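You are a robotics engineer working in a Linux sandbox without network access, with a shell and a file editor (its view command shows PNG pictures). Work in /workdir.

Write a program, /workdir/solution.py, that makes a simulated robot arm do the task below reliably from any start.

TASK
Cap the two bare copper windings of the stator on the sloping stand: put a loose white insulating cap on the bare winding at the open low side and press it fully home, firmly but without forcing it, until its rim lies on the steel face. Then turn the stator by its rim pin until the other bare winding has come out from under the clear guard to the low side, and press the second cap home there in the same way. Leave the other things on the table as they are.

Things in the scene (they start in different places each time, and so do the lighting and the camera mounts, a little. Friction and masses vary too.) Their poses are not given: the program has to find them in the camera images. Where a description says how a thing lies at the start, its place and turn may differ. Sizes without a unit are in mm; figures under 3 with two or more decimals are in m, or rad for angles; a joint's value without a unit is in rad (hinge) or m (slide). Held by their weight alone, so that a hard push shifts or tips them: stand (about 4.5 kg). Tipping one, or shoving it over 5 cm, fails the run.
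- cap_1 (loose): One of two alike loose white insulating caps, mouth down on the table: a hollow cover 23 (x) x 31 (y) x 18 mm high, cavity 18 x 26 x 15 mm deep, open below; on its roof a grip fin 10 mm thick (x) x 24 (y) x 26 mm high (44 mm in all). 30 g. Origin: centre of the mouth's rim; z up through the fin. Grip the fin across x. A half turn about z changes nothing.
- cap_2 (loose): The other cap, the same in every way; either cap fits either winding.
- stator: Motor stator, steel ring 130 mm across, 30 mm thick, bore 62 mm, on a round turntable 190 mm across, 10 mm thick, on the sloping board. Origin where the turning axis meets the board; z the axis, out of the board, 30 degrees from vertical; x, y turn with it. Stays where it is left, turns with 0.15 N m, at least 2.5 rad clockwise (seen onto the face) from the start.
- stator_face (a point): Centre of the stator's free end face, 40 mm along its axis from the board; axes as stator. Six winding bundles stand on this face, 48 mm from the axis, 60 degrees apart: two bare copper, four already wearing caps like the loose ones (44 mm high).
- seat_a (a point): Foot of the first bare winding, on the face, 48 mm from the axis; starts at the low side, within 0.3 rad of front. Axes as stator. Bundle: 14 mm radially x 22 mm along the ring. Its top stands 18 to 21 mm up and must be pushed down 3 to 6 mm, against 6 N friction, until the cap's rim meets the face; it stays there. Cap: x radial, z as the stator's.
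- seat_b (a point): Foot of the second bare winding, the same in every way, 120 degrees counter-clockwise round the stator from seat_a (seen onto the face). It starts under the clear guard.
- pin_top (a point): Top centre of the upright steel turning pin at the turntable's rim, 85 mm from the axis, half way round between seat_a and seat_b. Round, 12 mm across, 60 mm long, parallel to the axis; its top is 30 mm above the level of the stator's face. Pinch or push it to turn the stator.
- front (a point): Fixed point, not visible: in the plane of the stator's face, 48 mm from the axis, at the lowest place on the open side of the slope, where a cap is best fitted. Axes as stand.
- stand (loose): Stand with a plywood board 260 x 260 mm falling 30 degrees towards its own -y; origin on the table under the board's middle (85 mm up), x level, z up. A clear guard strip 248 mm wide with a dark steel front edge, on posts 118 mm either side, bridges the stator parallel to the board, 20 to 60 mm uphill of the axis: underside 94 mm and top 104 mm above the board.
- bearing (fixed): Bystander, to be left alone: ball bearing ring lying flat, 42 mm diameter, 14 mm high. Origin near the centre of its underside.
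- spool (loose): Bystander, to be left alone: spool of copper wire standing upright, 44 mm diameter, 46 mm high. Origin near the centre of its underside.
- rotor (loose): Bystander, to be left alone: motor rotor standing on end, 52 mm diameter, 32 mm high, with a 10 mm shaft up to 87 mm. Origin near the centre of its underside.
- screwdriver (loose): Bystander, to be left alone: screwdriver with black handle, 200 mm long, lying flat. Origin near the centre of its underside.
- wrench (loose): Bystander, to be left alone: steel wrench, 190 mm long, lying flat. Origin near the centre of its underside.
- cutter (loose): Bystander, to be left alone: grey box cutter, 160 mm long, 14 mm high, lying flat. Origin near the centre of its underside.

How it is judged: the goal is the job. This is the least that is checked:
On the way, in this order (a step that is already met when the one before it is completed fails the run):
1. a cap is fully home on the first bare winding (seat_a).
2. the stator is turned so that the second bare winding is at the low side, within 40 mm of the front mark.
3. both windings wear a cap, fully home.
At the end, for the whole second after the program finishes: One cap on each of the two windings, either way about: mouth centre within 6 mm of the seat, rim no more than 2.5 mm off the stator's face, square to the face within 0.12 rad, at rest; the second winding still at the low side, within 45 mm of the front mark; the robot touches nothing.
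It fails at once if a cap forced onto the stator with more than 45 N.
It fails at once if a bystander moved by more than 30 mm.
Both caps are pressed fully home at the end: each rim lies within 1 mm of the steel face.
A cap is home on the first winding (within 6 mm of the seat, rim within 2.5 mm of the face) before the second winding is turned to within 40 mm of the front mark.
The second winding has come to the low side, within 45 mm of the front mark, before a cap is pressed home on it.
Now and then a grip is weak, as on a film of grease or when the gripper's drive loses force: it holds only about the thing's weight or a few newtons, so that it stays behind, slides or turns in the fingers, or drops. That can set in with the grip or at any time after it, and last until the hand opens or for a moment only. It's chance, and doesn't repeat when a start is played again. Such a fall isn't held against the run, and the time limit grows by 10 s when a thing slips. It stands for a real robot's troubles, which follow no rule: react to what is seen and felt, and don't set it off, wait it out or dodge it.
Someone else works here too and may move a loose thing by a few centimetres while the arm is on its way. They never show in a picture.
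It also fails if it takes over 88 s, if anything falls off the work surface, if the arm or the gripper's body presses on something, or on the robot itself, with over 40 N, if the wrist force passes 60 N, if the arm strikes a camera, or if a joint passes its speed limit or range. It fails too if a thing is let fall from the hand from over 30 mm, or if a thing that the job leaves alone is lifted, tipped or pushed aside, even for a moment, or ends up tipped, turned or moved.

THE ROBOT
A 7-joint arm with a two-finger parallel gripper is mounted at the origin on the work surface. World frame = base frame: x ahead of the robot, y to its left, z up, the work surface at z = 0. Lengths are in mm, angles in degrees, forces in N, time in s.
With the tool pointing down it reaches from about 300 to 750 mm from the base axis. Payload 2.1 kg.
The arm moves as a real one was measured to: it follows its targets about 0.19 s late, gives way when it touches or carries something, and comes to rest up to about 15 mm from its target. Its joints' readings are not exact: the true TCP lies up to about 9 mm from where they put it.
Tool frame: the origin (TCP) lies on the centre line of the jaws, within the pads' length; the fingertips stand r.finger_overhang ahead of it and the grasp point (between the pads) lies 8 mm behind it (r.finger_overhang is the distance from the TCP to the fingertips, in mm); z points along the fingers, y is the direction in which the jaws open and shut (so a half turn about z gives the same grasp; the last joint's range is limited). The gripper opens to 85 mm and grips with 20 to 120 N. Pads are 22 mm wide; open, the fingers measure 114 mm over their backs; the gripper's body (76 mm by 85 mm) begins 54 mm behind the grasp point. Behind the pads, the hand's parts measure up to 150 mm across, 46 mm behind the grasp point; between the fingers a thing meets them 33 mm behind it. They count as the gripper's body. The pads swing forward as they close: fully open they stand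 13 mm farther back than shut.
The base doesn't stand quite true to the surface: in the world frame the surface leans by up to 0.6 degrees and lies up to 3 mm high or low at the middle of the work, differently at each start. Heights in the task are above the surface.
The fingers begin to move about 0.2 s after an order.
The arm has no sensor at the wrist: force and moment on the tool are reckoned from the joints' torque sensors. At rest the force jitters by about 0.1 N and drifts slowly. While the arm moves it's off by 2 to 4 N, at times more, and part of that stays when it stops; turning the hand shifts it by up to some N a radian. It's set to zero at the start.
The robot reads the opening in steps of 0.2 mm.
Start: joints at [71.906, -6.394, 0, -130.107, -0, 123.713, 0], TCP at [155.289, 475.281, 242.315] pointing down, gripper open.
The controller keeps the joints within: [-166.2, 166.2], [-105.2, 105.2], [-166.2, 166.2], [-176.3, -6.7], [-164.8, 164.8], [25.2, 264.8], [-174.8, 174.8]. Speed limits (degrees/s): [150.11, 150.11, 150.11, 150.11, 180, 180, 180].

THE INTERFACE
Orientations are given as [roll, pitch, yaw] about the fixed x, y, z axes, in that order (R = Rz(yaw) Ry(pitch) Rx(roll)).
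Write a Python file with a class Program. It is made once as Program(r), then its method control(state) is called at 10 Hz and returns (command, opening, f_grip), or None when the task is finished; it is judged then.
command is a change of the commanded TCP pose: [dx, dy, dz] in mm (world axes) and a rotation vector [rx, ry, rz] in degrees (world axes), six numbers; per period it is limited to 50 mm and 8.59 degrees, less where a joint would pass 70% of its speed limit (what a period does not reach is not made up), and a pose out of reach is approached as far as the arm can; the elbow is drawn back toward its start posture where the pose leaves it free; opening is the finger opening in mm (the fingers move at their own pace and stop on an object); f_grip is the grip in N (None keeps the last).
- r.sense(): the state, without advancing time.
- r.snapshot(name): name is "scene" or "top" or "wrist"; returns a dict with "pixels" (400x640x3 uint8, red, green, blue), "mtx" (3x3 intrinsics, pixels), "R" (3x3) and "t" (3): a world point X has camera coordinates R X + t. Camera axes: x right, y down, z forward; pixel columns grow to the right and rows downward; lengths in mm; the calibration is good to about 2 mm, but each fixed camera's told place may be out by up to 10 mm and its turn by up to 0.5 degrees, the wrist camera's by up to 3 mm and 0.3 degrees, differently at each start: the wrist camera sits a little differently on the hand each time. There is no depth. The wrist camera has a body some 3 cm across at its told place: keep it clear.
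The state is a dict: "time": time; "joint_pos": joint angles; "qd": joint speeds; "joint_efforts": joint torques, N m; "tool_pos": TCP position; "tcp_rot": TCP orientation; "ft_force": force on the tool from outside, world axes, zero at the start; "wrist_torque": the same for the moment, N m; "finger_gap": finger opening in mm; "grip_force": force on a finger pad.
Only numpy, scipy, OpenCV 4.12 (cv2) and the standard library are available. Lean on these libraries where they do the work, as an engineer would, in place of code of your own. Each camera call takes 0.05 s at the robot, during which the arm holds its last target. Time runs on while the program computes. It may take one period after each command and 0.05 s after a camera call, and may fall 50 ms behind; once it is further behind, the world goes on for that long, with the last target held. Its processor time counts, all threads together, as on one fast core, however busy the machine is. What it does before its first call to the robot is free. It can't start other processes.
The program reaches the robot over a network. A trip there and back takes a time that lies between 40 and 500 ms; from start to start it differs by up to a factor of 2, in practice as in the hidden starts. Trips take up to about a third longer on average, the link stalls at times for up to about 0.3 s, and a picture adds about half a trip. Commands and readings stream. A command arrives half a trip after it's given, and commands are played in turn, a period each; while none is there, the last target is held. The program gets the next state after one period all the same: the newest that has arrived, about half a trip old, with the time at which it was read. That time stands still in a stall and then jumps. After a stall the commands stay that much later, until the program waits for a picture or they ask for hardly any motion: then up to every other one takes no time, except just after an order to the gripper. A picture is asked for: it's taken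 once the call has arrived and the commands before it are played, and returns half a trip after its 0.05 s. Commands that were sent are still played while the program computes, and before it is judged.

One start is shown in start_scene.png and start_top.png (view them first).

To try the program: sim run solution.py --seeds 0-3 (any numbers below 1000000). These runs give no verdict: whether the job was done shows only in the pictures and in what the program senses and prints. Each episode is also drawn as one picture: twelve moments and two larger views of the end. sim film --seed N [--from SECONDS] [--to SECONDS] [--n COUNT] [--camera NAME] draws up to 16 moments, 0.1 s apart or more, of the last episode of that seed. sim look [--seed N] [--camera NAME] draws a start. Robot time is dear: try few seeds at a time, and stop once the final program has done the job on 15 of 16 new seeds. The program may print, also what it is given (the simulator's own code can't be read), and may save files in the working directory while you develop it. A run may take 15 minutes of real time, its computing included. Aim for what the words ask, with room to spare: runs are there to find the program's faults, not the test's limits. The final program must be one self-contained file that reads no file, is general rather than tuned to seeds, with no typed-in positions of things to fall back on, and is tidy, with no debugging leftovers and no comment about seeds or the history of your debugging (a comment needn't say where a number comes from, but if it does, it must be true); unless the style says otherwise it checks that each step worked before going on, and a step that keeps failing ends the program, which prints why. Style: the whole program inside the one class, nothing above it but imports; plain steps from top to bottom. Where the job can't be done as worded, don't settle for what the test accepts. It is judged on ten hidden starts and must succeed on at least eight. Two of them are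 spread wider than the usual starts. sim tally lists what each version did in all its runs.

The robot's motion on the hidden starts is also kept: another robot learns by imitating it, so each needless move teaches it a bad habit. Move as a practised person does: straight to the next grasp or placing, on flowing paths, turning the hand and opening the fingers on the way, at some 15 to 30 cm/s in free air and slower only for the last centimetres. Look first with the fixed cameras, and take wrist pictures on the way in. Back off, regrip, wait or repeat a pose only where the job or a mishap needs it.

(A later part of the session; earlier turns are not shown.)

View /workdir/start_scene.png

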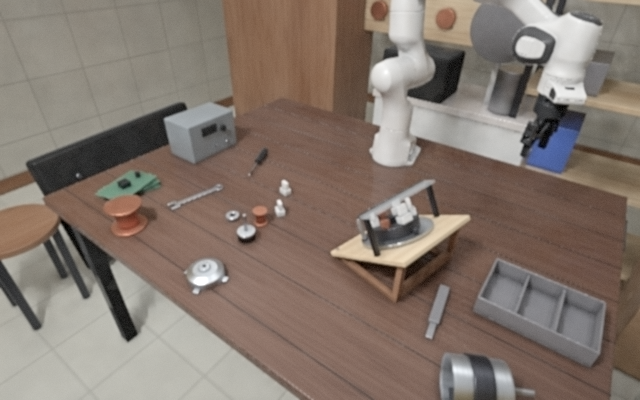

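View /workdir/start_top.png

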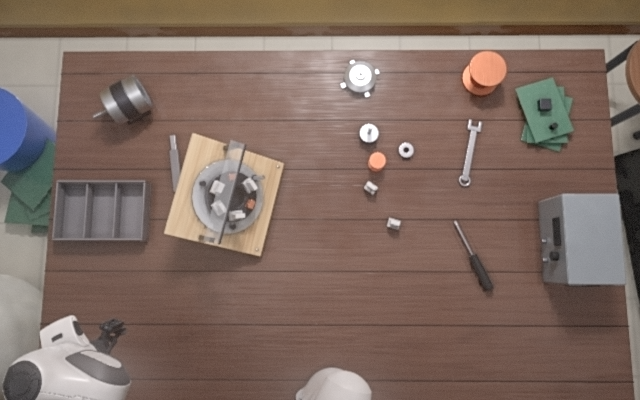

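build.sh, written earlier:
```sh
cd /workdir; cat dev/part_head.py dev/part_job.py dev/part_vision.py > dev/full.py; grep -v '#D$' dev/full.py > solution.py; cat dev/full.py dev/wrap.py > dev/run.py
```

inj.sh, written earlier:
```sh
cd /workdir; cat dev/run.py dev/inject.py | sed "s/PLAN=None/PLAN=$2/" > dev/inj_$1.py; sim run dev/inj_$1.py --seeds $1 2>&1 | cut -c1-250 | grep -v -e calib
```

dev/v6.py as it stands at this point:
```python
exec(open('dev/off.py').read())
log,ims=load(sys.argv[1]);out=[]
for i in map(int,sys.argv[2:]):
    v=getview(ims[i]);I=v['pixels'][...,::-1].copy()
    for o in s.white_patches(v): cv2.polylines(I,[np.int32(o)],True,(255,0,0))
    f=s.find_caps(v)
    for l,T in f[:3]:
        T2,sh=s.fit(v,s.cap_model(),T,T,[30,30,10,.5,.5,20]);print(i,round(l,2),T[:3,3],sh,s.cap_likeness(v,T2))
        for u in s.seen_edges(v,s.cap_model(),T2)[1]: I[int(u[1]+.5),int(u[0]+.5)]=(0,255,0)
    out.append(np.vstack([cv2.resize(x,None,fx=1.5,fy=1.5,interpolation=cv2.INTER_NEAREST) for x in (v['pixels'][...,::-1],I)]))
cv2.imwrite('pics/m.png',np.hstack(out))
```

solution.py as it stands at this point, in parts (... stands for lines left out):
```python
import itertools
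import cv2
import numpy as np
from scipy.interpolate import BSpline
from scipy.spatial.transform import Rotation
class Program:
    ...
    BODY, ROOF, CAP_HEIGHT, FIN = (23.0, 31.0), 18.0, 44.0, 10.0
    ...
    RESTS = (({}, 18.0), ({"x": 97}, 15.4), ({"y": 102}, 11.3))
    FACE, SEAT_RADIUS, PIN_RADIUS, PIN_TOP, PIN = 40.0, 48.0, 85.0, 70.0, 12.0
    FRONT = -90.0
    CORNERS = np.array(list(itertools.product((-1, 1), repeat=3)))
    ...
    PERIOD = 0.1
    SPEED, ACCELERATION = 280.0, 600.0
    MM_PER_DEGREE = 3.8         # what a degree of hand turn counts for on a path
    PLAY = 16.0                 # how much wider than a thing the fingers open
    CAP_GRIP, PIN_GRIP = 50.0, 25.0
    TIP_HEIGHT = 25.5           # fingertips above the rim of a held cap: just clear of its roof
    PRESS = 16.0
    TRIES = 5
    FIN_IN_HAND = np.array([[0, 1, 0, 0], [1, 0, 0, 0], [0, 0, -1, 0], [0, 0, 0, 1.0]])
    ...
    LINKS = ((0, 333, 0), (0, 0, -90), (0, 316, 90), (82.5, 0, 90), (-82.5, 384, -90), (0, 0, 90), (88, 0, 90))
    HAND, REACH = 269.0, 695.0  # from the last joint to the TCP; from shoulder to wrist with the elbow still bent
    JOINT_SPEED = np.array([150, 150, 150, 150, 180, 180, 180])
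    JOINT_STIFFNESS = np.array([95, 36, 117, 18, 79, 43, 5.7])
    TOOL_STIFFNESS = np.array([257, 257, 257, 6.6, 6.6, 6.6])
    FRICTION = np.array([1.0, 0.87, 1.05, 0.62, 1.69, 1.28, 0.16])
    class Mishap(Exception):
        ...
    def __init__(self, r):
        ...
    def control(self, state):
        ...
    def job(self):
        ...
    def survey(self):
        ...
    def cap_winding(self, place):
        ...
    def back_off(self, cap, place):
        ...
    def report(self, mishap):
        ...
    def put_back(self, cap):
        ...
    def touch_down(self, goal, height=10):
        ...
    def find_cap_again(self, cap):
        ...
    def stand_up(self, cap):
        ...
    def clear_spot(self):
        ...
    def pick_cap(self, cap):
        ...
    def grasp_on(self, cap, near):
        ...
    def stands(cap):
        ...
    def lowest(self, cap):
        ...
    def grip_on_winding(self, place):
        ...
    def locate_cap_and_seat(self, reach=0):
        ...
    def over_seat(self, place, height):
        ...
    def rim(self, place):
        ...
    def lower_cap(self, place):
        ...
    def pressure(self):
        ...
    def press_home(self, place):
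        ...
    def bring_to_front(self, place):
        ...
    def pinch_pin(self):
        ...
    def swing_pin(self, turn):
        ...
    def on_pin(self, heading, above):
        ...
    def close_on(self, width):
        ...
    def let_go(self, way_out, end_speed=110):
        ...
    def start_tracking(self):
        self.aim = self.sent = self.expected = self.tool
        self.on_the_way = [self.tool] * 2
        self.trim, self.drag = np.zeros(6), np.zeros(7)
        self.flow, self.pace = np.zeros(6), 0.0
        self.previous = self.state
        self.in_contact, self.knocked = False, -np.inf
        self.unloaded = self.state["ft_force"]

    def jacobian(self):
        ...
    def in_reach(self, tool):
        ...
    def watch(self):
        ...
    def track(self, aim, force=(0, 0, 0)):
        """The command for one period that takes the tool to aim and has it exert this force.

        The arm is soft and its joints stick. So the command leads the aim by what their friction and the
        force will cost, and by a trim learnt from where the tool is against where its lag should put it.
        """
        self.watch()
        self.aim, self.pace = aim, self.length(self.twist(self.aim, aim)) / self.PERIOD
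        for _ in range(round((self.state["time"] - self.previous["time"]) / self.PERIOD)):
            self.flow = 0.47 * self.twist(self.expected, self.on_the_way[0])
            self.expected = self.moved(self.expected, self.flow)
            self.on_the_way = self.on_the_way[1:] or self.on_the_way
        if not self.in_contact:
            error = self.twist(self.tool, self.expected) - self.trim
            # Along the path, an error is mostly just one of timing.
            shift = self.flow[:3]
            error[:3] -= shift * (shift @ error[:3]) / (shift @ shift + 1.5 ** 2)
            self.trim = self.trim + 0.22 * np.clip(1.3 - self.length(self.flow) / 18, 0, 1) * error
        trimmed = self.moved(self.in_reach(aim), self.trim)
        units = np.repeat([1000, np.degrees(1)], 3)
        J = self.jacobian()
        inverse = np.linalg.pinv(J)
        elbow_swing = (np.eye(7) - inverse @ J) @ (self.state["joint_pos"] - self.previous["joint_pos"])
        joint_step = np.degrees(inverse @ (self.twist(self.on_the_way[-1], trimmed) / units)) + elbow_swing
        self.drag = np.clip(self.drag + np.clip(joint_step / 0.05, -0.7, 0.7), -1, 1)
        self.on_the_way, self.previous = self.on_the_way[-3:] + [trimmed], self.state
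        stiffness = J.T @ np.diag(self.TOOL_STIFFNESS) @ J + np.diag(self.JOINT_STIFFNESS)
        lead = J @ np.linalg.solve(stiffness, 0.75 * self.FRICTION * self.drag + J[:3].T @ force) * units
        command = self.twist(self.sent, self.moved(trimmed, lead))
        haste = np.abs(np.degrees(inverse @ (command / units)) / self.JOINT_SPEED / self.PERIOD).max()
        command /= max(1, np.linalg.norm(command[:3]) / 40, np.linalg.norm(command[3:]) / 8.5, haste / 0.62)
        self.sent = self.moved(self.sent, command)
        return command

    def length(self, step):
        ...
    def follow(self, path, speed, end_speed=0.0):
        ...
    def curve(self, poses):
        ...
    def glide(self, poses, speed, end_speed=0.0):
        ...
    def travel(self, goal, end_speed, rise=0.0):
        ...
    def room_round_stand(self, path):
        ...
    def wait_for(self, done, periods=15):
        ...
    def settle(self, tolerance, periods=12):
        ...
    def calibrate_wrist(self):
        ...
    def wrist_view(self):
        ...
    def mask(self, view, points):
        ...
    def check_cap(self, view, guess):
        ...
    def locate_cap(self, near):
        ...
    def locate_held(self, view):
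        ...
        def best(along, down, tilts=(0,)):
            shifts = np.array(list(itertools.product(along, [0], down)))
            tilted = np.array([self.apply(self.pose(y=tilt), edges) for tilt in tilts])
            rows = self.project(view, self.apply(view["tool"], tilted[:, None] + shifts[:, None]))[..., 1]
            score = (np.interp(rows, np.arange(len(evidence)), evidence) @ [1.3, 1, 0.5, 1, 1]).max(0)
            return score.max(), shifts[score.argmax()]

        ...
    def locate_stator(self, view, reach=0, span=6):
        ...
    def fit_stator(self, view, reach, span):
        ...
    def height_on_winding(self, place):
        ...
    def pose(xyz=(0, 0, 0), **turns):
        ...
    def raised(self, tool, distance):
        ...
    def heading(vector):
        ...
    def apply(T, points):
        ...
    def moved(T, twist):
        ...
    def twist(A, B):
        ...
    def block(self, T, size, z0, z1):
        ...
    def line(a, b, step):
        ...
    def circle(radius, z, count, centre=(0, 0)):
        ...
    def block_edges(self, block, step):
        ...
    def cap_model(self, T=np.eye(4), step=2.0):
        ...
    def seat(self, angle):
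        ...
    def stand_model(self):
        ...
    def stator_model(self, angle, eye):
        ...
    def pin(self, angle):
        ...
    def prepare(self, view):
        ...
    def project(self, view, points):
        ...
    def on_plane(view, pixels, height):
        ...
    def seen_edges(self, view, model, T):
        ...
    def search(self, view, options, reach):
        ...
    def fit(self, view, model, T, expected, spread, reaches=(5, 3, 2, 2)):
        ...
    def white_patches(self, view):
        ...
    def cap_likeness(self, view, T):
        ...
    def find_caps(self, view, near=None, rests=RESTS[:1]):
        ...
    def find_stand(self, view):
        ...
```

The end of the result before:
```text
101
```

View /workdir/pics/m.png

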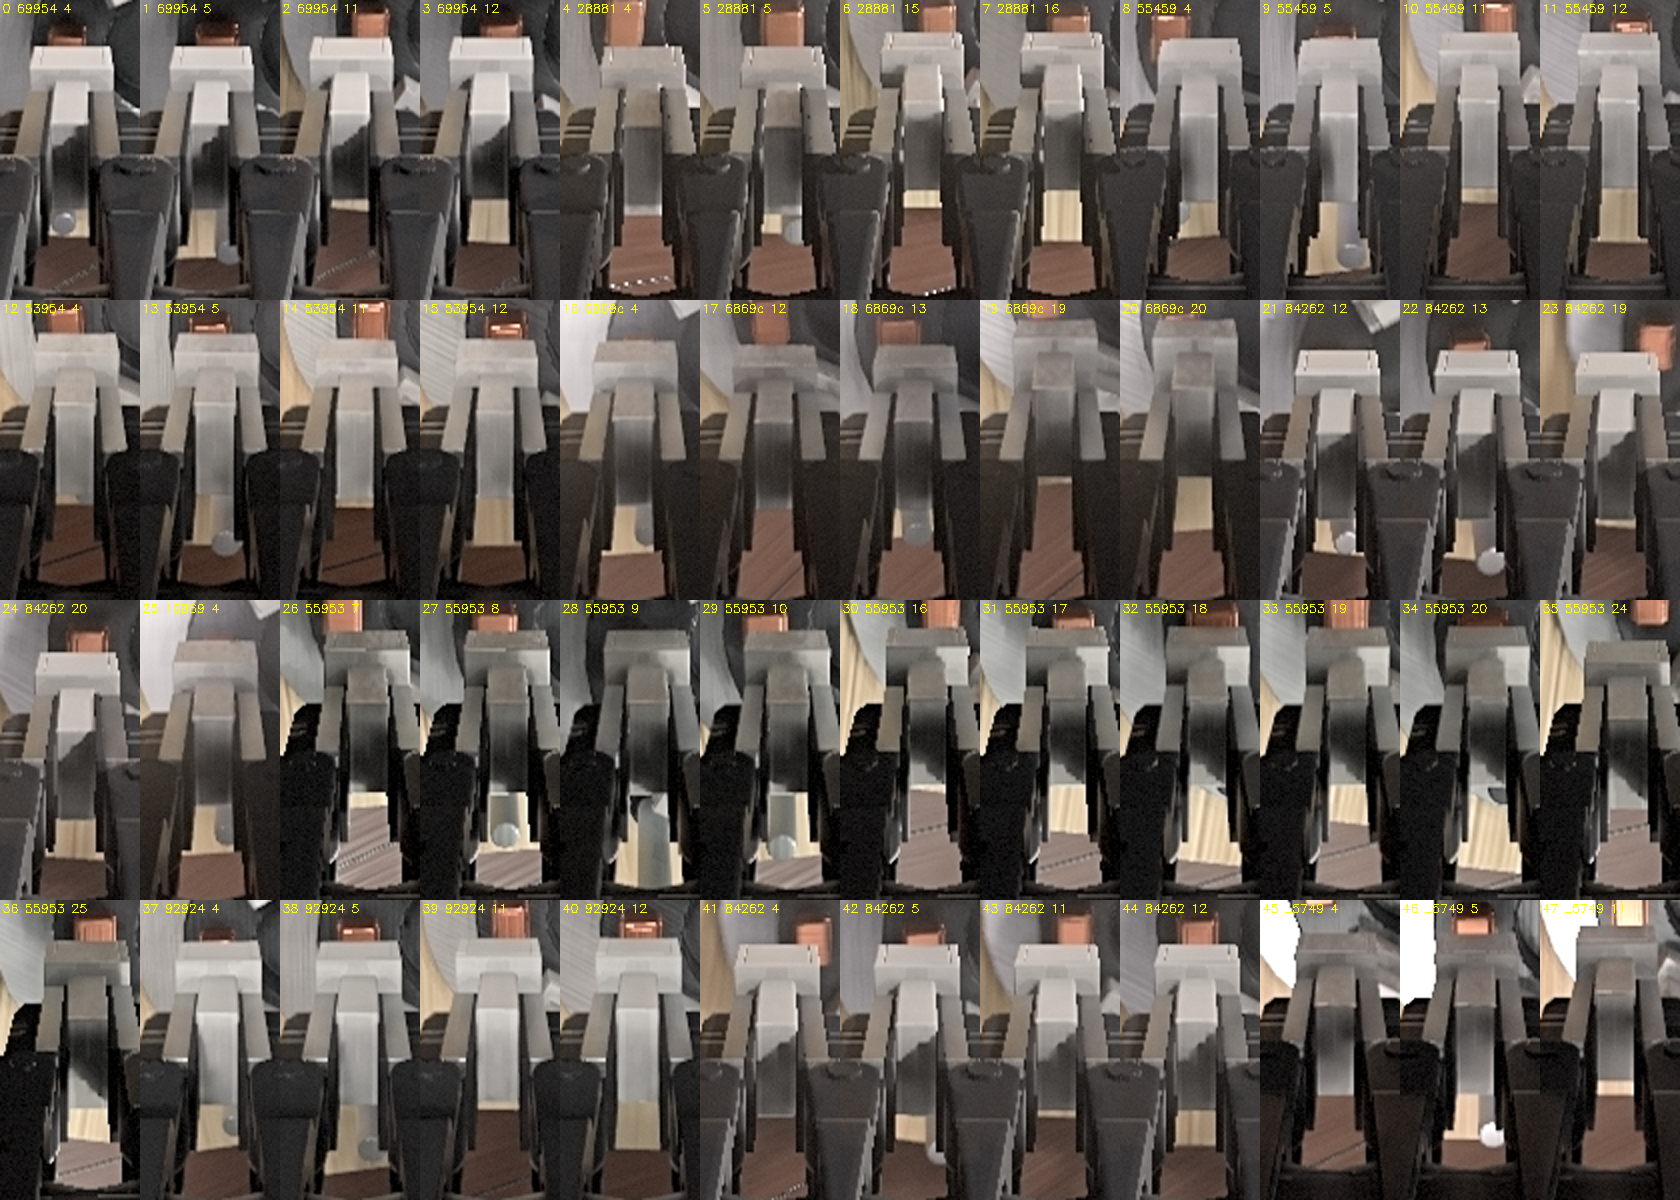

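```bash
cd /workdir && sim film --seed 203 --from 3 --to 14 --n 16 --camera wrist; python3 - <<'E'
import cv2,numpy as np,glob
a=cv2.imread('pics/part_2_203.png');b=cv2.imread(sorted(glob.glob('pics/part_*_203.png'))[-1])
def t(I,k): r,c=divmod(k,4);return cv2.resize(I[r*225+20:r*225+200,c*300+70:c*300+250],None,fx=2,fy=2,interpolation=cv2.INTER_CUBIC)
cv2.imwrite('pics/m.png',np.vstack([np.hstack([t(a,k) for k in (6,7,8,9)]),np.hstack([t(a,k) for k in (10,11,12,13)]),np.hstack([t(b,k) for k in (6,7,8,9)])]))
E
```

View /workdir/pics/m.png

```text
picture: /workdir/pics/part_3_203.png
```

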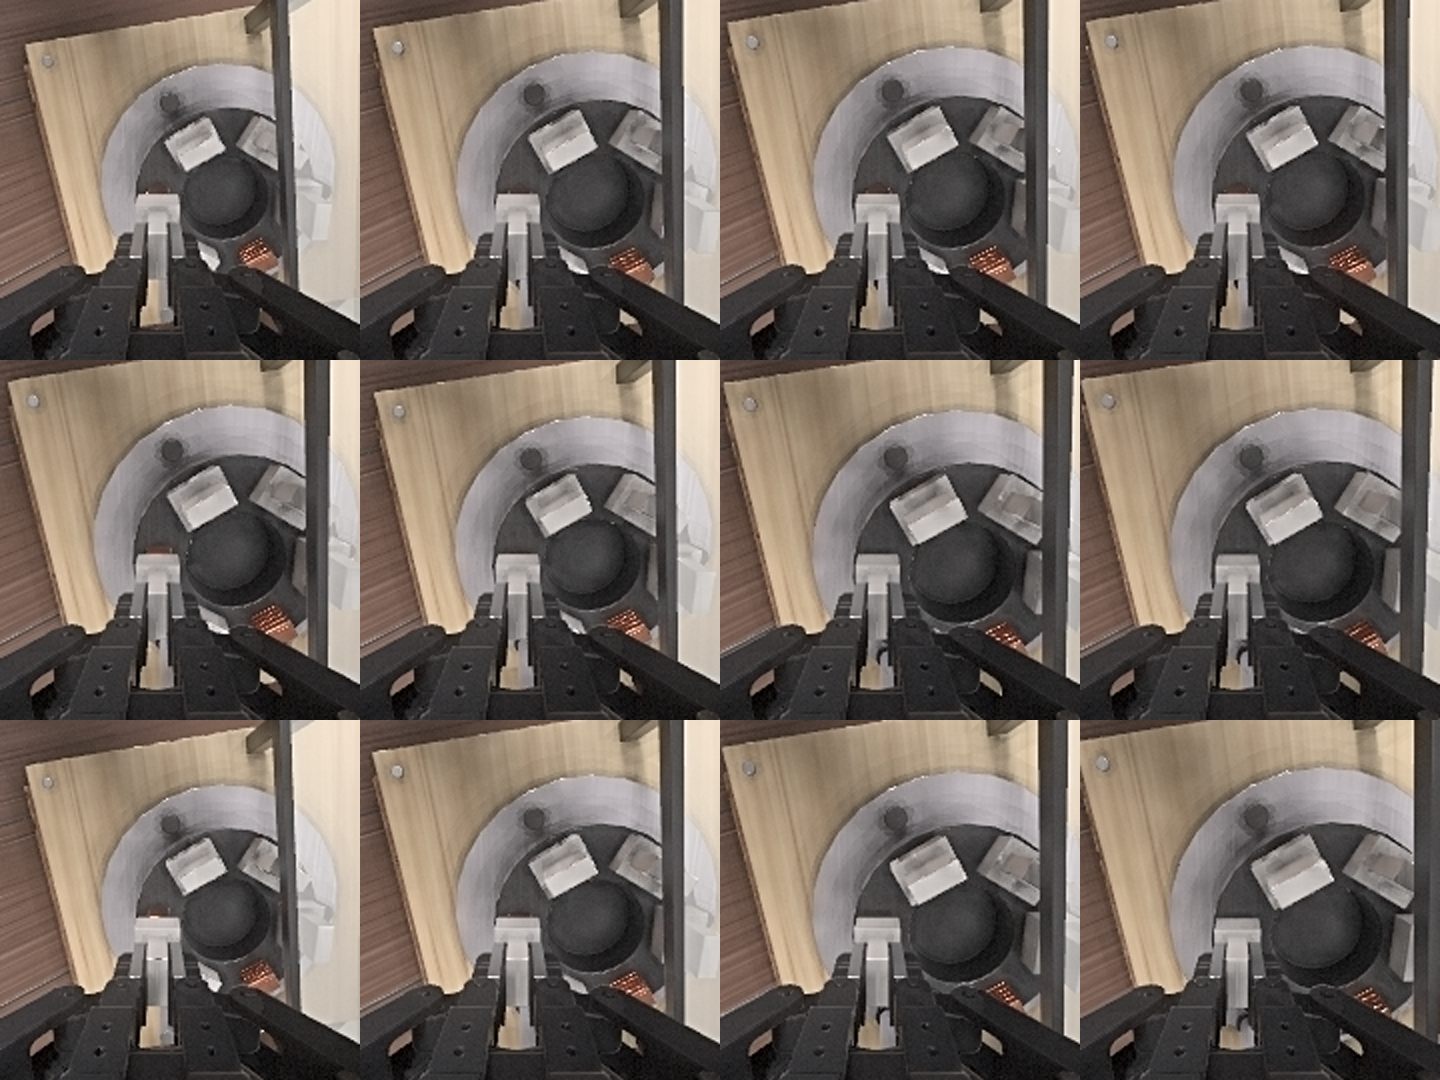

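```bash
cd /workdir && cat > dev/v12.py <<'E'
exec(open('dev/off.py').read())
import itertools
D=pickle.load(open('dev/held.pkl','rb'))
def ev(view,held,pen,thr=0.09):
    edges = s.apply(held, [[0, -15.5, 0], [0, -15.5, 18], [0, -11.6, 18], [0, -12, 44], [0, 11.3, 44]])
    column = round(s.project(view, s.apply(view["tool"], edges))[:, 0].mean())
    strip = view["smooth"][:, column - 5:column + 6].mean(1)
    evidence = np.log1p(np.minimum(np.linalg.norm(np.gradient(strip, axis=0), axis=1), 50) / 4)
    ch=(strip[:,0]-strip[:,2])/(strip.sum(1)+30)
    col=np.cumsum(np.clip((ch-thr)/0.03,0,1))
    def best(along, down, tilts=(0,)):
        shifts = np.array(list(itertools.product(along, [0], down)))
        tilted = np.array([s.apply(s.pose(y=tilt), edges) for tilt in tilts])
        rows = s.project(view, s.apply(view["tool"], tilted[:, None] + shifts[:, None]))[..., 1]
        n=np.arange(len(evidence))
        score = np.interp(rows, n, evidence) @ [1.3, 1, 0.5, 1, 1]-pen*(np.interp(rows[...,4]-2,n,col)-np.interp(rows[...,0]+1,n,col))
        t,k=np.unravel_index(score.argmax(),score.shape)
        return score.max(), shifts[k], tilts[t], rows[t,k]
    along, down = np.arange(-2.5, 2.6, 0.25), np.arange(29, 56, 0.5) - held[2, 3]
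    a=best(along,[0]);b=best(along,down);c=best(np.arange(-8, 8, 0.5), down[::2], range(-30, 31, 2))
    r0,r1=int(a[3][0]),int(a[3][4])
    return a,b,c,ch[r0+3:r1-2].max(),ch[r0-5],ch[r1+5]
if __name__=='__main__':
  for n,(f,i,im) in enumerate(D):
    try: v=getview(im)
    except Exception as e: continue
    o='%d %s %d z%.1f'%(n,f[-10:-4],i,s.held[2,3])
    for pen in (0,0.4):
        a,b,c,c0,c1,c2=ev(v,s.held,pen)
        o+=' | %4.1f sh %4.1f  g %3.1f dz %5.1f  D %4.1f t %3d dz %5.1f'%(a[0],a[1][0],b[0]-a[0],b[1][2],c[0]-b[0]-.6*(b[0]-8),c[2],c[1][2])
    print(o,'ch %.2f %.2f %.2f'%(c0,c1,c2))
E
python3 dev/v12.py
```

```text
0 _69954 4 z35.5 | 10.5 sh  0.0  g 0.2 dz  -3.0  D -1.6 t  28 dz  -3.5 | 10.5 sh  0.0  g 0.2 dz  -3.0  D -1.6 t  28 dz  -3.5 ch 0.03 0.20 0.02
1 _69954 5 z35.5 | 10.7 sh  0.0  g 0.1 dz   0.5  D -1.6 t   0 dz   0.5 | 10.7 sh  0.0  g 0.1 dz   0.5  D -1.6 t   0 dz   0.5 ch 0.02 0.22 0.07
2 _69954 11 z35.9 | 10.0 sh  0.0  g 0.3 dz  -2.4  D -1.0 t  -2 dz   0.1 | 10.0 sh  0.0  g 0.3 dz  -2.4  D -1.0 t  -2 dz   0.1 ch 0.03 0.14 0.08
3 _69954 12 z35.9 | 10.1 sh  0.0  g 0.3 dz  -2.4  D -0.9 t  -2 dz   1.1 | 10.1 sh  0.0  g 0.3 dz  -2.4  D -0.9 t  -2 dz   1.1 ch 0.03 0.17 0.09
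4 _28881 4 z33.7 |  8.5 sh  0.0  g 0.6 dz  -1.7  D -0.7 t   0 dz  -1.7 |  8.5 sh  0.0  g 0.6 dz  -1.7  D -0.7 t   0 dz  -1.7 ch 0.07 0.12 0.14
5 _28881 5 z33.7 |  7.6 sh  0.0  g 0.1 dz  -1.2  D  1.2 t -14 dz  -4.7 |  7.6 sh  0.0  g 0.1 dz  -1.2  D  1.2 t  -4 dz  12.3 ch 0.06 0.18 0.06
6 _28881 15 z38.6 |  8.9 sh  0.0  g 0.0 dz  -0.1  D  0.1 t  -4 dz  -7.6 |  8.9 sh  0.0  g 0.0 dz  -0.1  D  0.1 t  -4 dz  -7.6 ch 0.04 0.15 0.08
7 _28881 16 z38.6 |  8.5 sh  0.0  g 0.1 dz   0.4  D  0.0 t  -6 dz   9.4 |  8.5 sh  0.0  g 0.1 dz   0.4  D  0.0 t  -6 dz   9.4 ch 0.04 0.16 0.09
8 _55459 4 z33.6 |  7.1 sh  0.0  g 0.2 dz  -1.1  D  1.0 t  22 dz  21.4 |  7.1 sh  0.0  g 0.2 dz  -1.1  D  1.0 t  22 dz  21.4 ch 0.02 0.04 0.08
9 _55459 5 z33.6 |  7.0 sh  0.0  g 0.5 dz  -3.1  D  1.9 t  24 dz  21.4 |  7.0 sh  0.0  g 0.5 dz  -3.1  D  1.9 t  24 dz  21.4 ch 0.03 0.10 0.05
10 _55459 11 z37.2 |  8.4 sh  0.0  g 0.1 dz   0.8  D -0.3 t   0 dz   0.8 |  8.4 sh  0.0  g 0.1 dz   0.8  D -0.3 t   0 dz   0.8 ch 0.03 0.11 0.08
11 _55459 12 z37.2 |  8.1 sh  0.0  g -0.1 dz  -0.7  D  0.1 t  16 dz  17.8 |  8.1 sh  0.0  g -0.1 dz  -0.7  D -0.0 t   0 dz  -0.2 ch 0.03 0.14 0.09
12 _53954 4 z34.8 |  6.7 sh  0.0  g 0.3 dz  -5.8  D  1.6 t  22 dz  19.2 |  6.7 sh  0.0  g 0.3 dz  -5.8  D  1.6 t  22 dz  19.2 ch 0.04 0.19 0.09
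13 _53954 5 z34.8 |  6.9 sh  0.0  g 0.4 dz   7.7  D  3.5 t  18 dz  19.2 |  6.9 sh  0.0  g 0.4 dz   7.7  D  2.3 t  18 dz  20.2 ch 0.04 0.23 0.07
14 _53954 11 z36.7 |  6.8 sh  0.0  g 1.7 dz  -7.2  D -0.3 t   0 dz  -7.7 |  6.8 sh  0.0  g 1.7 dz  -7.2  D -0.3 t   0 dz  -7.7 ch 0.05 0.16 0.11
15 _53954 12 z36.7 |  6.7 sh  0.0  g 0.2 dz  18.8  D  1.4 t  -2 dz  13.3 |  6.7 sh  0.0  g 0.0 dz   0.3  D  1.4 t  22 dz  18.3 ch 0.03 0.17 0.11
16 16869c 4 z35.4 |  8.2 sh  0.0  g 0.0 dz   0.1  D -0.1 t  -2 dz   1.6 |  8.2 sh  0.0  g 0.0 dz   0.1  D -0.1 t  -2 dz   1.6 ch 0.05 0.01 0.07
17 16869c 12 z35.9 |  7.1 sh  0.0  g 0.2 dz  -2.9  D  0.8 t  -4 dz  16.1 |  7.1 sh  0.0  g 0.2 dz  -2.9  D  0.8 t  -4 dz  16.1 ch 0.05 0.17 0.13
18 16869c 13 z35.9 |  7.7 sh  0.0  g 0.2 dz  -1.4  D  0.3 t  -4 dz  16.1 |  7.7 sh  0.0  g 0.2 dz  -1.4  D  0.3 t  -4 dz  16.1 ch 0.04 0.12 0.03
19 16869c 19 z43.0 |  6.1 sh -0.5  g 1.1 dz  -4.0  D  1.9 t -30 dz -10.0 |  6.1 sh -0.5  g 1.1 dz  -4.0  D  1.0 t  -2 dz  -4.0 ch 0.05 0.12 0.11
20 16869c 20 z43.0 |  5.5 sh  0.0  g 1.3 dz  -5.0  D  1.1 t   2 dz  -9.0 |  5.5 sh  0.0  g 1.3 dz  -5.0  D  1.1 t   2 dz  -9.0 ch 0.05 0.07 0.09
21 _84262 12 z35.1 |  9.8 sh  0.0  g 0.6 dz  -1.6  D -0.9 t  -2 dz   0.9 |  9.8 sh  0.0  g 0.6 dz  -1.6  D -0.9 t  -2 dz   0.9 ch 0.03 0.03 0.07
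22 _84262 13 z35.1 |  9.4 sh  0.0  g 0.3 dz  -1.6  D -0.3 t  -2 dz  -0.1 |  9.4 sh  0.0  g 0.3 dz  -1.6  D -0.3 t  -2 dz  -0.1 ch 0.03 0.15 0.06
23 _84262 19 z33.8 | 10.7 sh  0.0  g 0.1 dz  -4.8  D -1.7 t   0 dz  -4.8 | 10.7 sh  0.0  g 0.1 dz  -4.8  D -1.7 t   0 dz  -4.8 ch 0.03 0.01 0.13
24 _84262 20 z33.8 | 10.7 sh  0.0  g 0.1 dz  -0.3  D -1.7 t   0 dz   0.2 | 10.7 sh  0.0  g 0.1 dz  -0.3  D -1.7 t   0 dz   0.2 ch 0.03 0.17 0.11
25 _16869 4 z35.3 |  8.3 sh  0.0  g 0.1 dz  -0.8  D -0.1 t  -2 dz   1.7 |  8.3 sh  0.0  g 0.1 dz  -0.8  D -0.1 t  -2 dz   1.7 ch 0.05 0.01 0.07
26 _55953 7 z35.8 |  7.6 sh  0.0  g 0.1 dz  -1.3  D  0.5 t  28 dz  -1.8 |  7.6 sh  0.0  g 0.1 dz  -1.3  D  0.5 t  28 dz  -1.8 ch 0.05 0.08 0.08
27 _55953 8 z35.8 |  7.6 sh  0.0  g 0.1 dz   2.2  D  2.1 t  14 dz  19.2 |  7.6 sh  0.0  g 0.1 dz   2.2  D  0.2 t   0 dz   2.2 ch 0.06 0.16 0.03
28 _55953 9 z35.8 |  7.5 sh  0.0  g 1.2 dz  -2.8  D -0.4 t   0 dz  -2.8 |  7.5 sh  0.0  g 1.2 dz  -2.8  D -0.4 t   0 dz  -2.8 ch 0.04 0.01 0.01
29 _55953 10 z35.8 |  6.6 sh  0.0  g 0.2 dz   2.2  D  1.6 t -16 dz   9.2 |  6.6 sh  0.0  g 0.2 dz   2.2  D  0.7 t   0 dz   2.2 ch 0.05 0.12 0.03
30 _55953 16 z39.1 |  7.4 sh  0.0  g 0.2 dz  -5.6  D  1.2 t -20 dz  -7.1 |  7.4 sh  0.0  g 0.2 dz  -5.6  D  0.6 t  -6 dz   4.9 ch 0.05 0.18 0.07
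31 _55953 17 z39.1 |  6.6 sh  0.0  g -0.1 dz   0.4  D  2.6 t -10 dz   6.9 |  6.6 sh  0.0  g -0.1 dz   0.4  D  2.0 t  26 dz -10.1 ch 0.06 0.22 0.08
32 _55953 18 z39.1 |  6.2 sh  0.0  g 0.0 dz   0.4  D  1.5 t -26 dz  -1.1 |  6.2 sh  0.0  g 0.0 dz   0.4  D  1.4 t  -4 dz   7.9 ch 0.07 0.19 0.05
33 _55953 19 z39.1 |  6.7 sh  0.0  g 0.1 dz   0.9  D  2.8 t -18 dz  -8.1 |  6.7 sh  0.0  g 0.2 dz   0.9  D  1.8 t  30 dz -10.1 ch 0.07 0.20 0.09
34 _55953 20 z39.1 |  6.1 sh  0.0  g 0.7 dz  -3.1  D  1.5 t  -8 dz   9.9 |  6.1 sh  0.0  g 0.7 dz  -3.1  D  1.5 t  -8 dz   9.9 ch 0.06 0.17 0.01
35 _55953 24 z33.4 |  8.6 sh  0.0  g 0.3 dz  -1.9  D -0.9 t   0 dz  -1.4 |  8.6 sh  0.0  g 0.3 dz  -1.9  D -0.9 t   0 dz  -1.4 ch 0.05 0.00 0.07
36 _55953 25 z33.4 |  7.9 sh  0.0  g 0.1 dz  -0.9  D  0.0 t -12 dz  11.6 |  7.9 sh  0.0  g 0.1 dz  -0.9  D -0.4 t   0 dz  -1.4 ch 0.05 0.18 0.08
37 _92924 4 z34.5 |  9.2 sh  0.0  g 0.3 dz  -2.0  D -0.8 t   2 dz  -3.5 |  9.2 sh  0.0  g 0.3 dz  -2.0  D -0.8 t   2 dz  -3.5 ch 0.04 0.10 0.08
38 _92924 5 z34.6 |  8.2 sh  0.0  g 0.1 dz   0.4  D  2.2 t  16 dz  20.4 |  8.2 sh  0.0  g 0.1 dz   0.4  D  0.2 t  16 dz  18.4 ch 0.04 0.16 0.06
39 _92924 11 z34.5 |  8.7 sh  0.0  g 0.1 dz  -1.5  D -0.1 t   2 dz  -4.5 |  8.7 sh  0.0  g 0.1 dz  -1.5  D -0.1 t   2 dz  -4.5 ch 0.03 0.17 0.09
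40 _92924 12 z34.5 |  7.6 sh  0.0  g 0.1 dz  -2.5  D  2.7 t  14 dz  16.5 |  7.6 sh  0.0  g 0.1 dz  -2.5  D  1.3 t  24 dz  18.5 ch 0.04 0.16 0.09
41 _84262 4 z32.7 |  7.6 sh  0.5  g 1.5 dz  -3.7  D -0.6 t   0 dz  -3.7 |  7.6 sh  0.5  g 1.5 dz  -3.7  D -0.6 t   0 dz  -3.7 ch 0.03 0.02 0.10
42 _84262 5 z32.7 |  8.1 sh  0.5  g 0.3 dz  -2.2  D  1.1 t -12 dz   4.3 |  8.1 sh  0.5  g 0.3 dz  -2.2  D  0.3 t  26 dz  21.3 ch 0.04 0.16 0.10
43 _84262 11 z33.2 |  9.9 sh  0.0  g 0.1 dz  -0.7  D -1.2 t   0 dz   0.8 |  9.9 sh  0.0  g 0.1 dz  -0.7  D -1.2 t   0 dz   0.8 ch 0.04 0.15 0.13
44 _84262 12 z33.3 |  9.0 sh  0.0  g 0.2 dz   0.7  D -0.7 t   0 dz   0.7 |  9.0 sh  0.0  g 0.2 dz   0.7  D -0.7 t   0 dz   0.7 ch 0.04 0.18 0.11
45 r_5749 4 z34.2 |  8.7 sh  0.2  g 0.3 dz  -1.2  D -0.6 t   0 dz  -1.2 |  8.7 sh  0.2  g 0.3 dz  -1.2  D -0.6 t   0 dz  -1.2 ch 0.05 0.00 0.13
46 r_5749 5 z34.2 |  7.8 sh -0.2  g 0.1 dz  -0.2  D  2.4 t  16 dz  20.8 |  7.5 sh  0.0  g 0.1 dz   0.8  D  1.1 t  18 dz   5.8 ch 0.08 0.17 0.08
47 r_5749 11 z36.7 |  9.1 sh  0.0  g -0.1 dz   0.8  D  0.4 t -22 dz  -7.7 |  9.1 sh  0.0  g -0.1 dz   0.8  D -0.7 t   0 dz   0.3 ch 0.05 0.08 0.09
48 r_5749 12 z42.6 |  9.6 sh  0.2  g 0.1 dz  -0.1  D -0.9 t  -2 dz   0.4 |  8.7 sh  0.2  g 0.1 dz   0.4  D -0.5 t   2 dz  -1.6 ch 0.12 0.14 0.09
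49 r_5749 13 z51.1 |  8.5 sh  0.0  g 0.3 dz  -4.1  D  0.4 t -26 dz -21.1 |  8.5 sh  0.0  g 0.3 dz  -4.1  D  0.4 t -26 dz -21.1 ch 0.07 0.04 0.14
50 r_5749 14 z49.5 |  5.8 sh  2.5  g 1.4 dz -11.5  D  1.6 t  12 dz  -2.5 |  5.8 sh  2.5  g 1.4 dz -11.5  D  1.6 t  12 dz  -2.5 ch 0.03 0.04 0.01
51 _55953 7 z33.9 |  8.5 sh  0.2  g 0.3 dz  -0.9  D -0.5 t   0 dz  -3.9 |  8.5 sh  0.2  g 0.3 dz  -0.9  D -0.5 t   0 dz  -3.9 ch 0.04 -0.00 0.08
52 _55953 8 z33.8 |  6.2 sh  0.0  g 0.0 dz  21.7  D  3.3 t  14 dz  19.2 |  6.2 sh  0.0  g -0.0 dz   5.2  D  1.4 t  -8 dz  12.2 ch 0.07 0.16 0.04
53 _55953 14 z35.3 |  8.1 sh  0.2  g 0.2 dz   0.7  D -0.2 t   0 dz   0.7 |  8.1 sh  0.2  g 0.2 dz   0.7  D -0.2 t   0 dz   0.7 ch 0.05 0.16 0.06
54 _55953 15 z35.2 |  7.2 sh  0.0  g -0.0 dz   0.8  D  1.9 t  16 dz  19.8 |  7.2 sh  0.0  g -0.0 dz   0.8  D  0.4 t   0 dz   0.8 ch 0.06 0.17 0.08
55 _41475 4 z31.9 | 10.8 sh  0.0  g -0.0 dz   0.6  D -1.7 t   0 dz   1.1 | 10.8 sh  0.0  g -0.0 dz   0.6  D -1.7 t   0 dz   1.1 ch 0.05 0.03 0.08
56 _41475 5 z32.0 | 10.3 sh  0.0  g 0.0 dz   0.0  D -1.4 t   0 dz   0.0 | 10.3 sh  0.0  g 0.0 dz   0.0  D -1.4 t   0 dz   0.0 ch 0.04 0.15 0.10
57 _41475 11 z33.8 | 11.0 sh  0.0  g 0.1 dz   0.7  D -1.9 t   0 dz   0.2 | 11.0 sh  0.0  g 0.1 dz   0.7  D -1.9 t   0 dz   0.2 ch 0.04 0.11 0.09
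58 _41475 12 z33.8 | 10.9 sh  0.0  g 0.2 dz   0.7  D -1.9 t   0 dz   1.2 | 10.9 sh  0.0  g 0.2 dz   0.7  D -1.9 t   0 dz   1.2 ch 0.04 0.14 0.10
59 _16869 4 z33.3 |  7.1 sh  0.2  g 0.3 dz  -1.3  D  0.9 t  -4 dz   3.7 |  7.1 sh  0.2  g 0.3 dz  -1.3  D  0.9 t  -4 dz   3.7 ch 0.05 0.03 0.08
60 _16869 5 z33.4 |  6.5 sh  0.8  g 0.1 dz  -0.9  D  2.2 t  -6 dz   6.6 |  6.5 sh  0.8  g 0.1 dz  -0.9  D  2.2 t  -6 dz   6.6 ch 0.04 0.06 0.10
61 _16869 11 z35.1 |  7.4 sh  0.0  g 0.1 dz  -0.6  D  1.1 t  16 dz  19.9 |  7.4 sh  0.0  g 0.1 dz  -0.6  D  1.1 t  16 dz  19.9 ch 0.05 0.04 0.12
62 _16869 12 z35.3 |  7.5 sh  0.2  g 0.0 dz   0.2  D  1.4 t  16 dz  18.7 |  7.5 sh  0.2  g 0.0 dz   0.2  D  0.2 t   0 dz   0.7 ch 0.04 0.12 0.10
63 _15921 4 z34.0 | 10.0 sh -0.2  g 0.6 dz   3.0  D -1.6 t   0 dz   3.0 | 10.0 sh -0.2  g 0.6 dz   3.0  D -1.6 t   0 dz   3.0 ch 0.06 0.11 0.11
64 _15921 5 z34.1 |  9.6 sh -0.2  g 0.8 dz   3.4  D -1.4 t  22 dz  20.9 |  9.6 sh -0.2  g 0.8 dz   3.4  D -1.4 t  22 dz  20.9 ch 0.03 0.16 0.10
65 _15921 11 z33.8 |  9.2 sh  0.0  g 0.4 dz   3.2  D  0.3 t  22 dz  21.2 |  9.2 sh  0.0  g 0.4 dz   3.2  D  0.3 t  22 dz  21.2 ch 0.04 0.09 0.09
66 _15921 12 z33.8 |  9.3 sh  0.0  g 0.5 dz   4.2  D  0.2 t  16 dz  20.2 |  9.3 sh  0.0  g 0.5 dz   4.2  D -0.4 t  22 dz  21.2 ch 0.07 0.18 0.09
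67 r_9037 4 z33.1 |  8.2 sh  0.2  g 0.3 dz  -2.1  D  1.1 t  16 dz  20.9 |  8.2 sh  0.2  g 0.3 dz  -2.1  D -0.1 t  -2 dz   0.9 ch 0.04 0.20 0.10
68 r_9037 5 z33.2 |  7.3 sh  0.5  g 0.2 dz  -2.2  D  3.4 t  16 dz  21.8 |  7.3 sh  0.5  g 0.2 dz  -2.2  D  1.3 t  16 dz  21.8 ch 0.04 0.21 0.07
69 r_9037 11 z35.2 |  8.5 sh  0.2  g 0.1 dz  -1.2  D  0.4 t  -2 dz   0.8 |  8.5 sh  0.2  g 0.1 dz  -1.2  D  0.4 t  -2 dz   0.8 ch 0.04 0.12 0.13
70 r_9037 12 z35.4 |  8.2 sh  0.2  g 0.0 dz   0.6  D  1.0 t  18 dz  19.6 |  8.2 sh  0.2  g 0.0 dz   0.6  D  0.6 t  -2 dz   2.6 ch 0.03 0.18 0.11
71 42854b 4 z32.1 |  9.5 sh  0.0  g 0.0 dz  -0.6  D -1.0 t   0 dz  -0.1 |  9.5 sh  0.0  g 0.0 dz  -0.6  D -1.0 t   0 dz  -0.1 ch 0.03 0.06 0.09
72 42854b 5 z32.1 |  7.9 sh  0.0  g 0.2 dz   0.9  D -0.4 t   0 dz   0.9 |  7.9 sh  0.0  g 0.2 dz   0.9  D -0.4 t   0 dz   0.9 ch 0.03 0.07 0.06
73 34131b 4 z32.7 |  9.1 sh  0.0  g -0.2 dz   0.3  D  0.7 t  -2 dz   3.3 |  9.1 sh  0.0  g -0.2 dz   0.3  D  0.7 t  -2 dz   3.3 ch 0.04 0.03 0.08
74 34131b 5 z32.6 |  8.5 sh  0.0  g 0.4 dz   3.4  D  0.0 t  -4 dz  -1.6 |  8.5 sh  0.0  g 0.4 dz   3.4  D -0.3 t  -2 dz   4.4 ch 0.06 0.20 0.07
75 34131b 11 z43.2 |  8.9 sh  0.0  g 0.5 dz  -3.7  D -0.4 t  -8 dz -14.2 |  8.9 sh  0.0  g 0.5 dz  -1.2  D -0.5 t  -8 dz -14.2 ch 0.04 0.07 0.08
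76 34131b 12 z43.2 |  8.6 sh  0.2  g 0.2 dz  -2.7  D -0.2 t  -8 dz   4.8 |  8.6 sh  0.2  g -0.0 dz  -1.2  D -0.5 t   0 dz  -2.2 ch 0.04 0.27 0.08
77 r_4203 4 z33.8 |  9.3 sh  0.0  g 0.2 dz   0.7  D -0.3 t  -2 dz  11.2 |  9.3 sh  0.0  g 0.2 dz   0.7  D -0.3 t  -2 dz  11.2 ch 0.06 0.13 0.10
78 r_4203 5 z33.7 |  7.8 sh  0.2  g 0.7 dz   6.8  D  0.4 t  -4 dz  14.3 |  7.8 sh  0.2  g 0.7 dz   6.8  D  0.4 t  -4 dz  14.3 ch 0.07 0.21 0.09
79 r_4203 11 z33.3 |  9.8 sh -0.2  g 0.7 dz   3.2  D -1.5 t   0 dz   3.7 |  9.8 sh -0.2  g 0.7 dz   3.2  D -1.5 t   0 dz   3.7 ch 0.06 0.01 0.09
80 r_4203 12 z33.4 |  8.3 sh -0.2  g 0.6 dz   3.1  D -0.5 t   0 dz   3.6 |  8.3 sh -0.2  g 0.6 dz   3.1  D -0.5 t   0 dz   3.6 ch 0.06 0.14 0.09
81 _49329 4 z33.1 |  9.7 sh  0.2  g 0.2 dz   2.4  D -0.6 t  -2 dz   3.9 |  9.7 sh  0.2  g 0.2 dz   2.4  D -0.6 t  -2 dz   3.9 ch 0.05 0.02 0.11
82 _49329 5 z33.2 |  9.8 sh -0.2  g 0.6 dz   1.8  D -1.5 t  -2 dz   4.8 |  9.8 sh -0.2  g 0.6 dz   1.8  D -1.5 t  -2 dz   4.8 ch 0.04 0.18 0.07
83 _49329 11 z34.0 |  8.9 sh -0.2  g -0.0 dz   0.5  D -0.5 t  -2 dz   2.0 |  8.9 sh -0.2  g -0.0 dz   0.5  D -0.5 t  -2 dz   2.0 ch 0.05 0.15 0.12
84 _49329 12 z34.0 |  9.5 sh -0.2  g 0.0 dz   0.5  D -0.8 t  -4 dz   4.0 |  9.5 sh -0.2  g 0.0 dz   0.5  D -1.0 t  -2 dz   4.0 ch 0.06 0.15 0.10
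85 _42854 4 z31.3 |  9.5 sh  0.0  g 0.1 dz   1.2  D -1.2 t   0 dz  -0.3 |  9.5 sh  0.0  g 0.1 dz   1.2  D -1.2 t   0 dz  -0.3 ch 0.04 0.07 0.09
86 _42854 5 z29.4 |  4.4 sh  0.2  g 1.3 dz   6.1  D  3.1 t  14 dz   4.6 |  4.4 sh  0.2  g 1.3 dz   6.1  D  3.1 t  14 dz   4.6 ch 0.06 0.08 0.03
87 _42854 6 z29.8 |  2.6 sh -0.5  g 2.5 dz   7.2  D  4.3 t  14 dz   3.2 |  2.3 sh -0.5  g 2.8 dz   7.2  D  4.3 t  14 dz   3.2 ch 0.10 0.09 0.10
88 _42854 7 z22.0 |  3.0 sh -2.5  g 0.4 dz  16.5  D  5.3 t  28 dz   8.0 |  3.0 sh -2.5  g 0.4 dz  16.5  D  5.3 t  28 dz   8.0 ch 0.03 0.00 0.09
89 _42854 8 z30.1 |  9.8 sh  0.0  g 0.5 dz   1.9  D -1.3 t   0 dz   1.9 |  9.8 sh  0.0  g 0.5 dz   1.9  D -1.3 t   0 dz   1.9 ch 0.06 0.01 0.09
90 _42854 9 z30.3 |  7.2 sh -0.2  g 0.4 dz   1.7  D  0.2 t   0 dz   1.7 |  7.2 sh -0.2  g 0.4 dz   1.7  D  0.2 t   0 dz   1.7 ch 0.03 0.07 0.06
91 _42854 10 z30.1 |  6.0 sh  0.2  g 0.5 dz   4.4  D  0.8 t   0 dz   3.9 |  6.0 sh  0.2  g 0.5 dz   4.4  D  0.8 t   0 dz   3.9 ch 0.02 0.00 0.00
92 _34131 4 z31.8 |  8.2 sh -0.5  g 1.1 dz   3.7  D -0.6 t  -2 dz   7.2 |  8.2 sh -0.5  g 1.1 dz   3.7  D -0.6 t  -2 dz   7.2 ch 0.05 0.08 0.08
93 _34131 5 z32.1 |  7.3 sh -0.8  g 1.8 dz   4.9  D -0.9 t   0 dz   5.9 |  7.1 sh -0.8  g 1.9 dz   4.9  D -0.9 t   0 dz   5.9 ch 0.10 0.21 0.08
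94 _34131 6 z31.9 |  7.9 sh -0.2  g 2.3 dz   5.6  D -1.6 t   0 dz   6.1 |  7.9 sh -0.2  g 2.3 dz   5.6  D -1.6 t   0 dz   6.1 ch 0.04 -0.01 0.01
95 _34131 7 z31.9 |  8.0 sh -0.5  g 2.0 dz   5.1  D -1.5 t   0 dz   4.1 |  8.0 sh -0.5  g 2.0 dz   5.1  D -1.5 t   0 dz   4.1 ch 0.06 0.21 0.06
96 _34131 8 z31.6 |  7.9 sh -0.2  g 2.1 dz   5.9  D -1.2 t   0 dz   5.4 |  7.9 sh -0.2  g 2.1 dz   5.9  D -1.2 t   0 dz   5.4 ch 0.04 -0.01 0.01
97 _34131 9 z31.6 |  7.9 sh -0.5  g 2.0 dz   5.4  D -1.2 t   0 dz   4.4 |  7.9 sh -0.5  g 2.0 dz   5.4  D -1.2 t   0 dz   4.4 ch 0.06 0.21 0.07
98 _34131 10 z31.4 |  7.4 sh -0.2  g 2.6 dz   5.6  D -1.2 t   0 dz   5.6 |  7.4 sh -0.2  g 2.6 dz   5.6  D -1.2 t   0 dz   5.6 ch 0.04 -0.01 0.02
99 _34131 11 z31.4 |  7.7 sh -0.5  g 2.1 dz   5.6  D -1.1 t   0 dz   5.6 |  7.7 sh -0.5  g 2.1 dz   5.6  D -1.1 t   0 dz   5.6 ch 0.06 0.21 0.07
100 _34131 12 z31.2 |  7.5 sh -0.2  g 2.5 dz   6.3  D -1.3 t   0 dz   5.8 |  7.5 sh -0.2  g 2.5 dz   6.3  D -1.3 t   0 dz   5.8 ch 0.05 -0.01 0.02
```

```bash
cd /workdir && python3 - <<'E'
p='dev/part_job.py';t=open(p).read()
def rep(a,b):
    global t
    assert t.count(a)==1,a
    t=t.replace(a,b)
rep('''axis=1), 50) / 4)
''','''axis=1), 50) / 4)
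        # Wood and copper behind the cap have edges too: rows of their colour count against a cap that spans them.
        redness = (strip[:, 0] - strip[:, 2]) / (strip.sum(1) + 30)
        coloured, index = np.cumsum(np.clip((redness - 0.09) / 0.03, 0, 1)), np.arange(len(strip))
''')
rep('''            score = (np.interp(rows, np.arange(len(evidence)), evidence) @ [1.3, 1, 0.5, 1, 1]).max(0)
''','''            spanned = np.interp(rows[..., -1] - 2, index, coloured) - np.interp(rows[..., 0] + 1, index, coloured)
            score = (np.interp(rows, index, evidence) @ [1.3, 1, 0.5, 1, 1] - 0.4 * spanned).max(0)
''')
rep("np.arange(29, 56, 0.5)","np.arange(32, 56, 0.5)")
rep('''        if not self.in_contact:
            error''','''        # Nothing is learnt while something holds the tool back, nor until it has come free again.
        if self.in_contact:
            self.touched = self.state["time"]
        elif self.state["time"] > self.touched + 1.0:
            error''')
rep("self.in_contact, self.knocked = False, -np.inf","self.in_contact, self.touched, self.knocked = False, -np.inf, -np.inf")
open(p,'w').write(t)
E
sh dev/build.sh; sh dev/inj.sh 203 "[(1,5,0,0)]"
```

```text
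seed 203: ran (44.07 s, 0.27 s of it while the program computed)
  peaks (forces smoothed over 0.04 s; joint_speed as a share of its limit): {'wrist_N': 21.86, 'joint_speed': 0.44}; upsets: ['cap_1 was moved 23 mm at 3.7 s']
  printed:
    cap 3.0 0.96 0.78 [553.4 -45.3   5.3] [-0.01 -0.    1.  ]
    cap 3.7 0.96 0.88 [552.8 -44.8   2.1] [-0. -0.  1.]
    held 6.7 0.1 D 2.0 [1. 0. 0.] [ 0.5  0.  -1.1] [-2.2  0.  33.6]
    stator 6.9 0.76 [  5.7 -22.5  -5.   -0.9   0.1   0. ] -98.5 -0.5
    held 6.8 0.6 D 1.7 [0. 0. 0.] [-0.8  0.  -1.6] [-1.2  0.  33.6]
    stator 7.4 0.75 [-0.3 -0.2  0.2 -0.1  0.   0.2] -98.2 0.3
    cross [ 0.9  2.3 18.4  5.7] F>9mm 6.1
    press 9.7 end [ 0.7  2.7 15.4] F 21.3 push 10.0
    held 6.0 0.4 D 4.1 [1.25 0.   0.  ] [ 0.5  0.  -1.6] [-1.2  0.  33.6]
    At 9.7 s the cap has turned in the fingers.
    At 9.7 s the hand ran into something.
    cap 15.2 0.94 0.85 [553.1 -42.9   1.6] [-0. -0.  1.]
    cap 15.2 0.84 0.53 [542.7 -52.3  17.5] [-0.01  0.99 -0.11]
    cap 15.2 0.76 0.51 [572.3 -24.7  14.6] [-0.97 -0.01 -0.24]
    cap 15.2 0.69 0.24 [ 694.2 -124.5   23.4] [ 0.    0.99 -0.12]
    cap 15.2 0.5 0.41 [ 686.8 -148.1    3. ] [-0. -0.  1.]
    cap 16.0 0.96 0.97 [553.6 -44.4   2.9] [-0.01  0.    1.  ]
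    cap 16.6 0.95 0.93 [553.  -43.5   2. ] [-0.   -0.01  1.  ]
    held 8.7 0.1 D 0.5 [1.5 0.  0. ] [2.  0.  1.1] [-1.7  0.  37.4]
    stator 20.2 0.77 [-4.8  0.7 -0.4  0.1  0.  -0.2] -98.2 0.0
    held 8.0 0.1 D 1.0 [0. 0. 0.] [0.5 0.  1.6] [-0.2  0.  37.4]
    stator 20.8 0.78 [-0.2  0.7  0.  -0.  -0.1  0.2] -98.1 0.1
    cross [-0.4  1.2 18.3 -1.3] F>9mm 0.2
    press 23.6 end [ 0.3 -0.1  3.1] F 20.2 push 15.7
    stator 24.8 0.73 [-0.1 -0.8  2.5 -0.1 -0.1 -0.1] -97.5 0.6
    home? [2.  1.  0.2] 0.84
    stator 27.3 0.85 [ 0.5 -2.3 -3.4  0.1 -0.   0. ] -97.6 -0.0
    stator 32.4 0.7 [-0.6  3.3  4.2 -0.3  0.4  0.1] -207.3 2.6
    cap 34.2 0.95 0.98 [ 487.4 -190.1    3.7] [-0.01 -0.01  1.  ]
    cap 34.8 0.95 0.9 [ 488.3 -189.1   -1.4] [-0.   -0.01  1.  ]
    held 8.6 0.4 D -0.6 [1. 0. 0.] [ 0.   0.  -2.2] [-2.   0.  37.2]
    stator 38.3 0.73 [ 0.5 -0.8 -3.3  0.3 -0.2 -0. ] -207.6 -0.3
    held 8.1 0.1 D -0.2 [-0.25  0.    0.  ] [-1.5  0.  -3.7] [-1.   0.  37.2]
    stator 38.8 0.7 [-0.2 -0.5  1.7  0.2 -0.3 -0.2] -207.4 0.2
    cross [ 1.   0.3 19.4  1. ] F>9mm 1.0
    press 41.4 end [ 0.8 -0.8 -2.7] F 18.0 push 16.4
    stator 42.6 0.71 [-0.3  0.3  0.6 -0.3  0.1  0.1] -207.0 0.3
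    home? [ 2.3 -0.7 -0.1] 0.82
    Both caps are home.
    tag 55459
seed 203 drawn, picture: /workdir/pics/film_53_203.png
1 run
```

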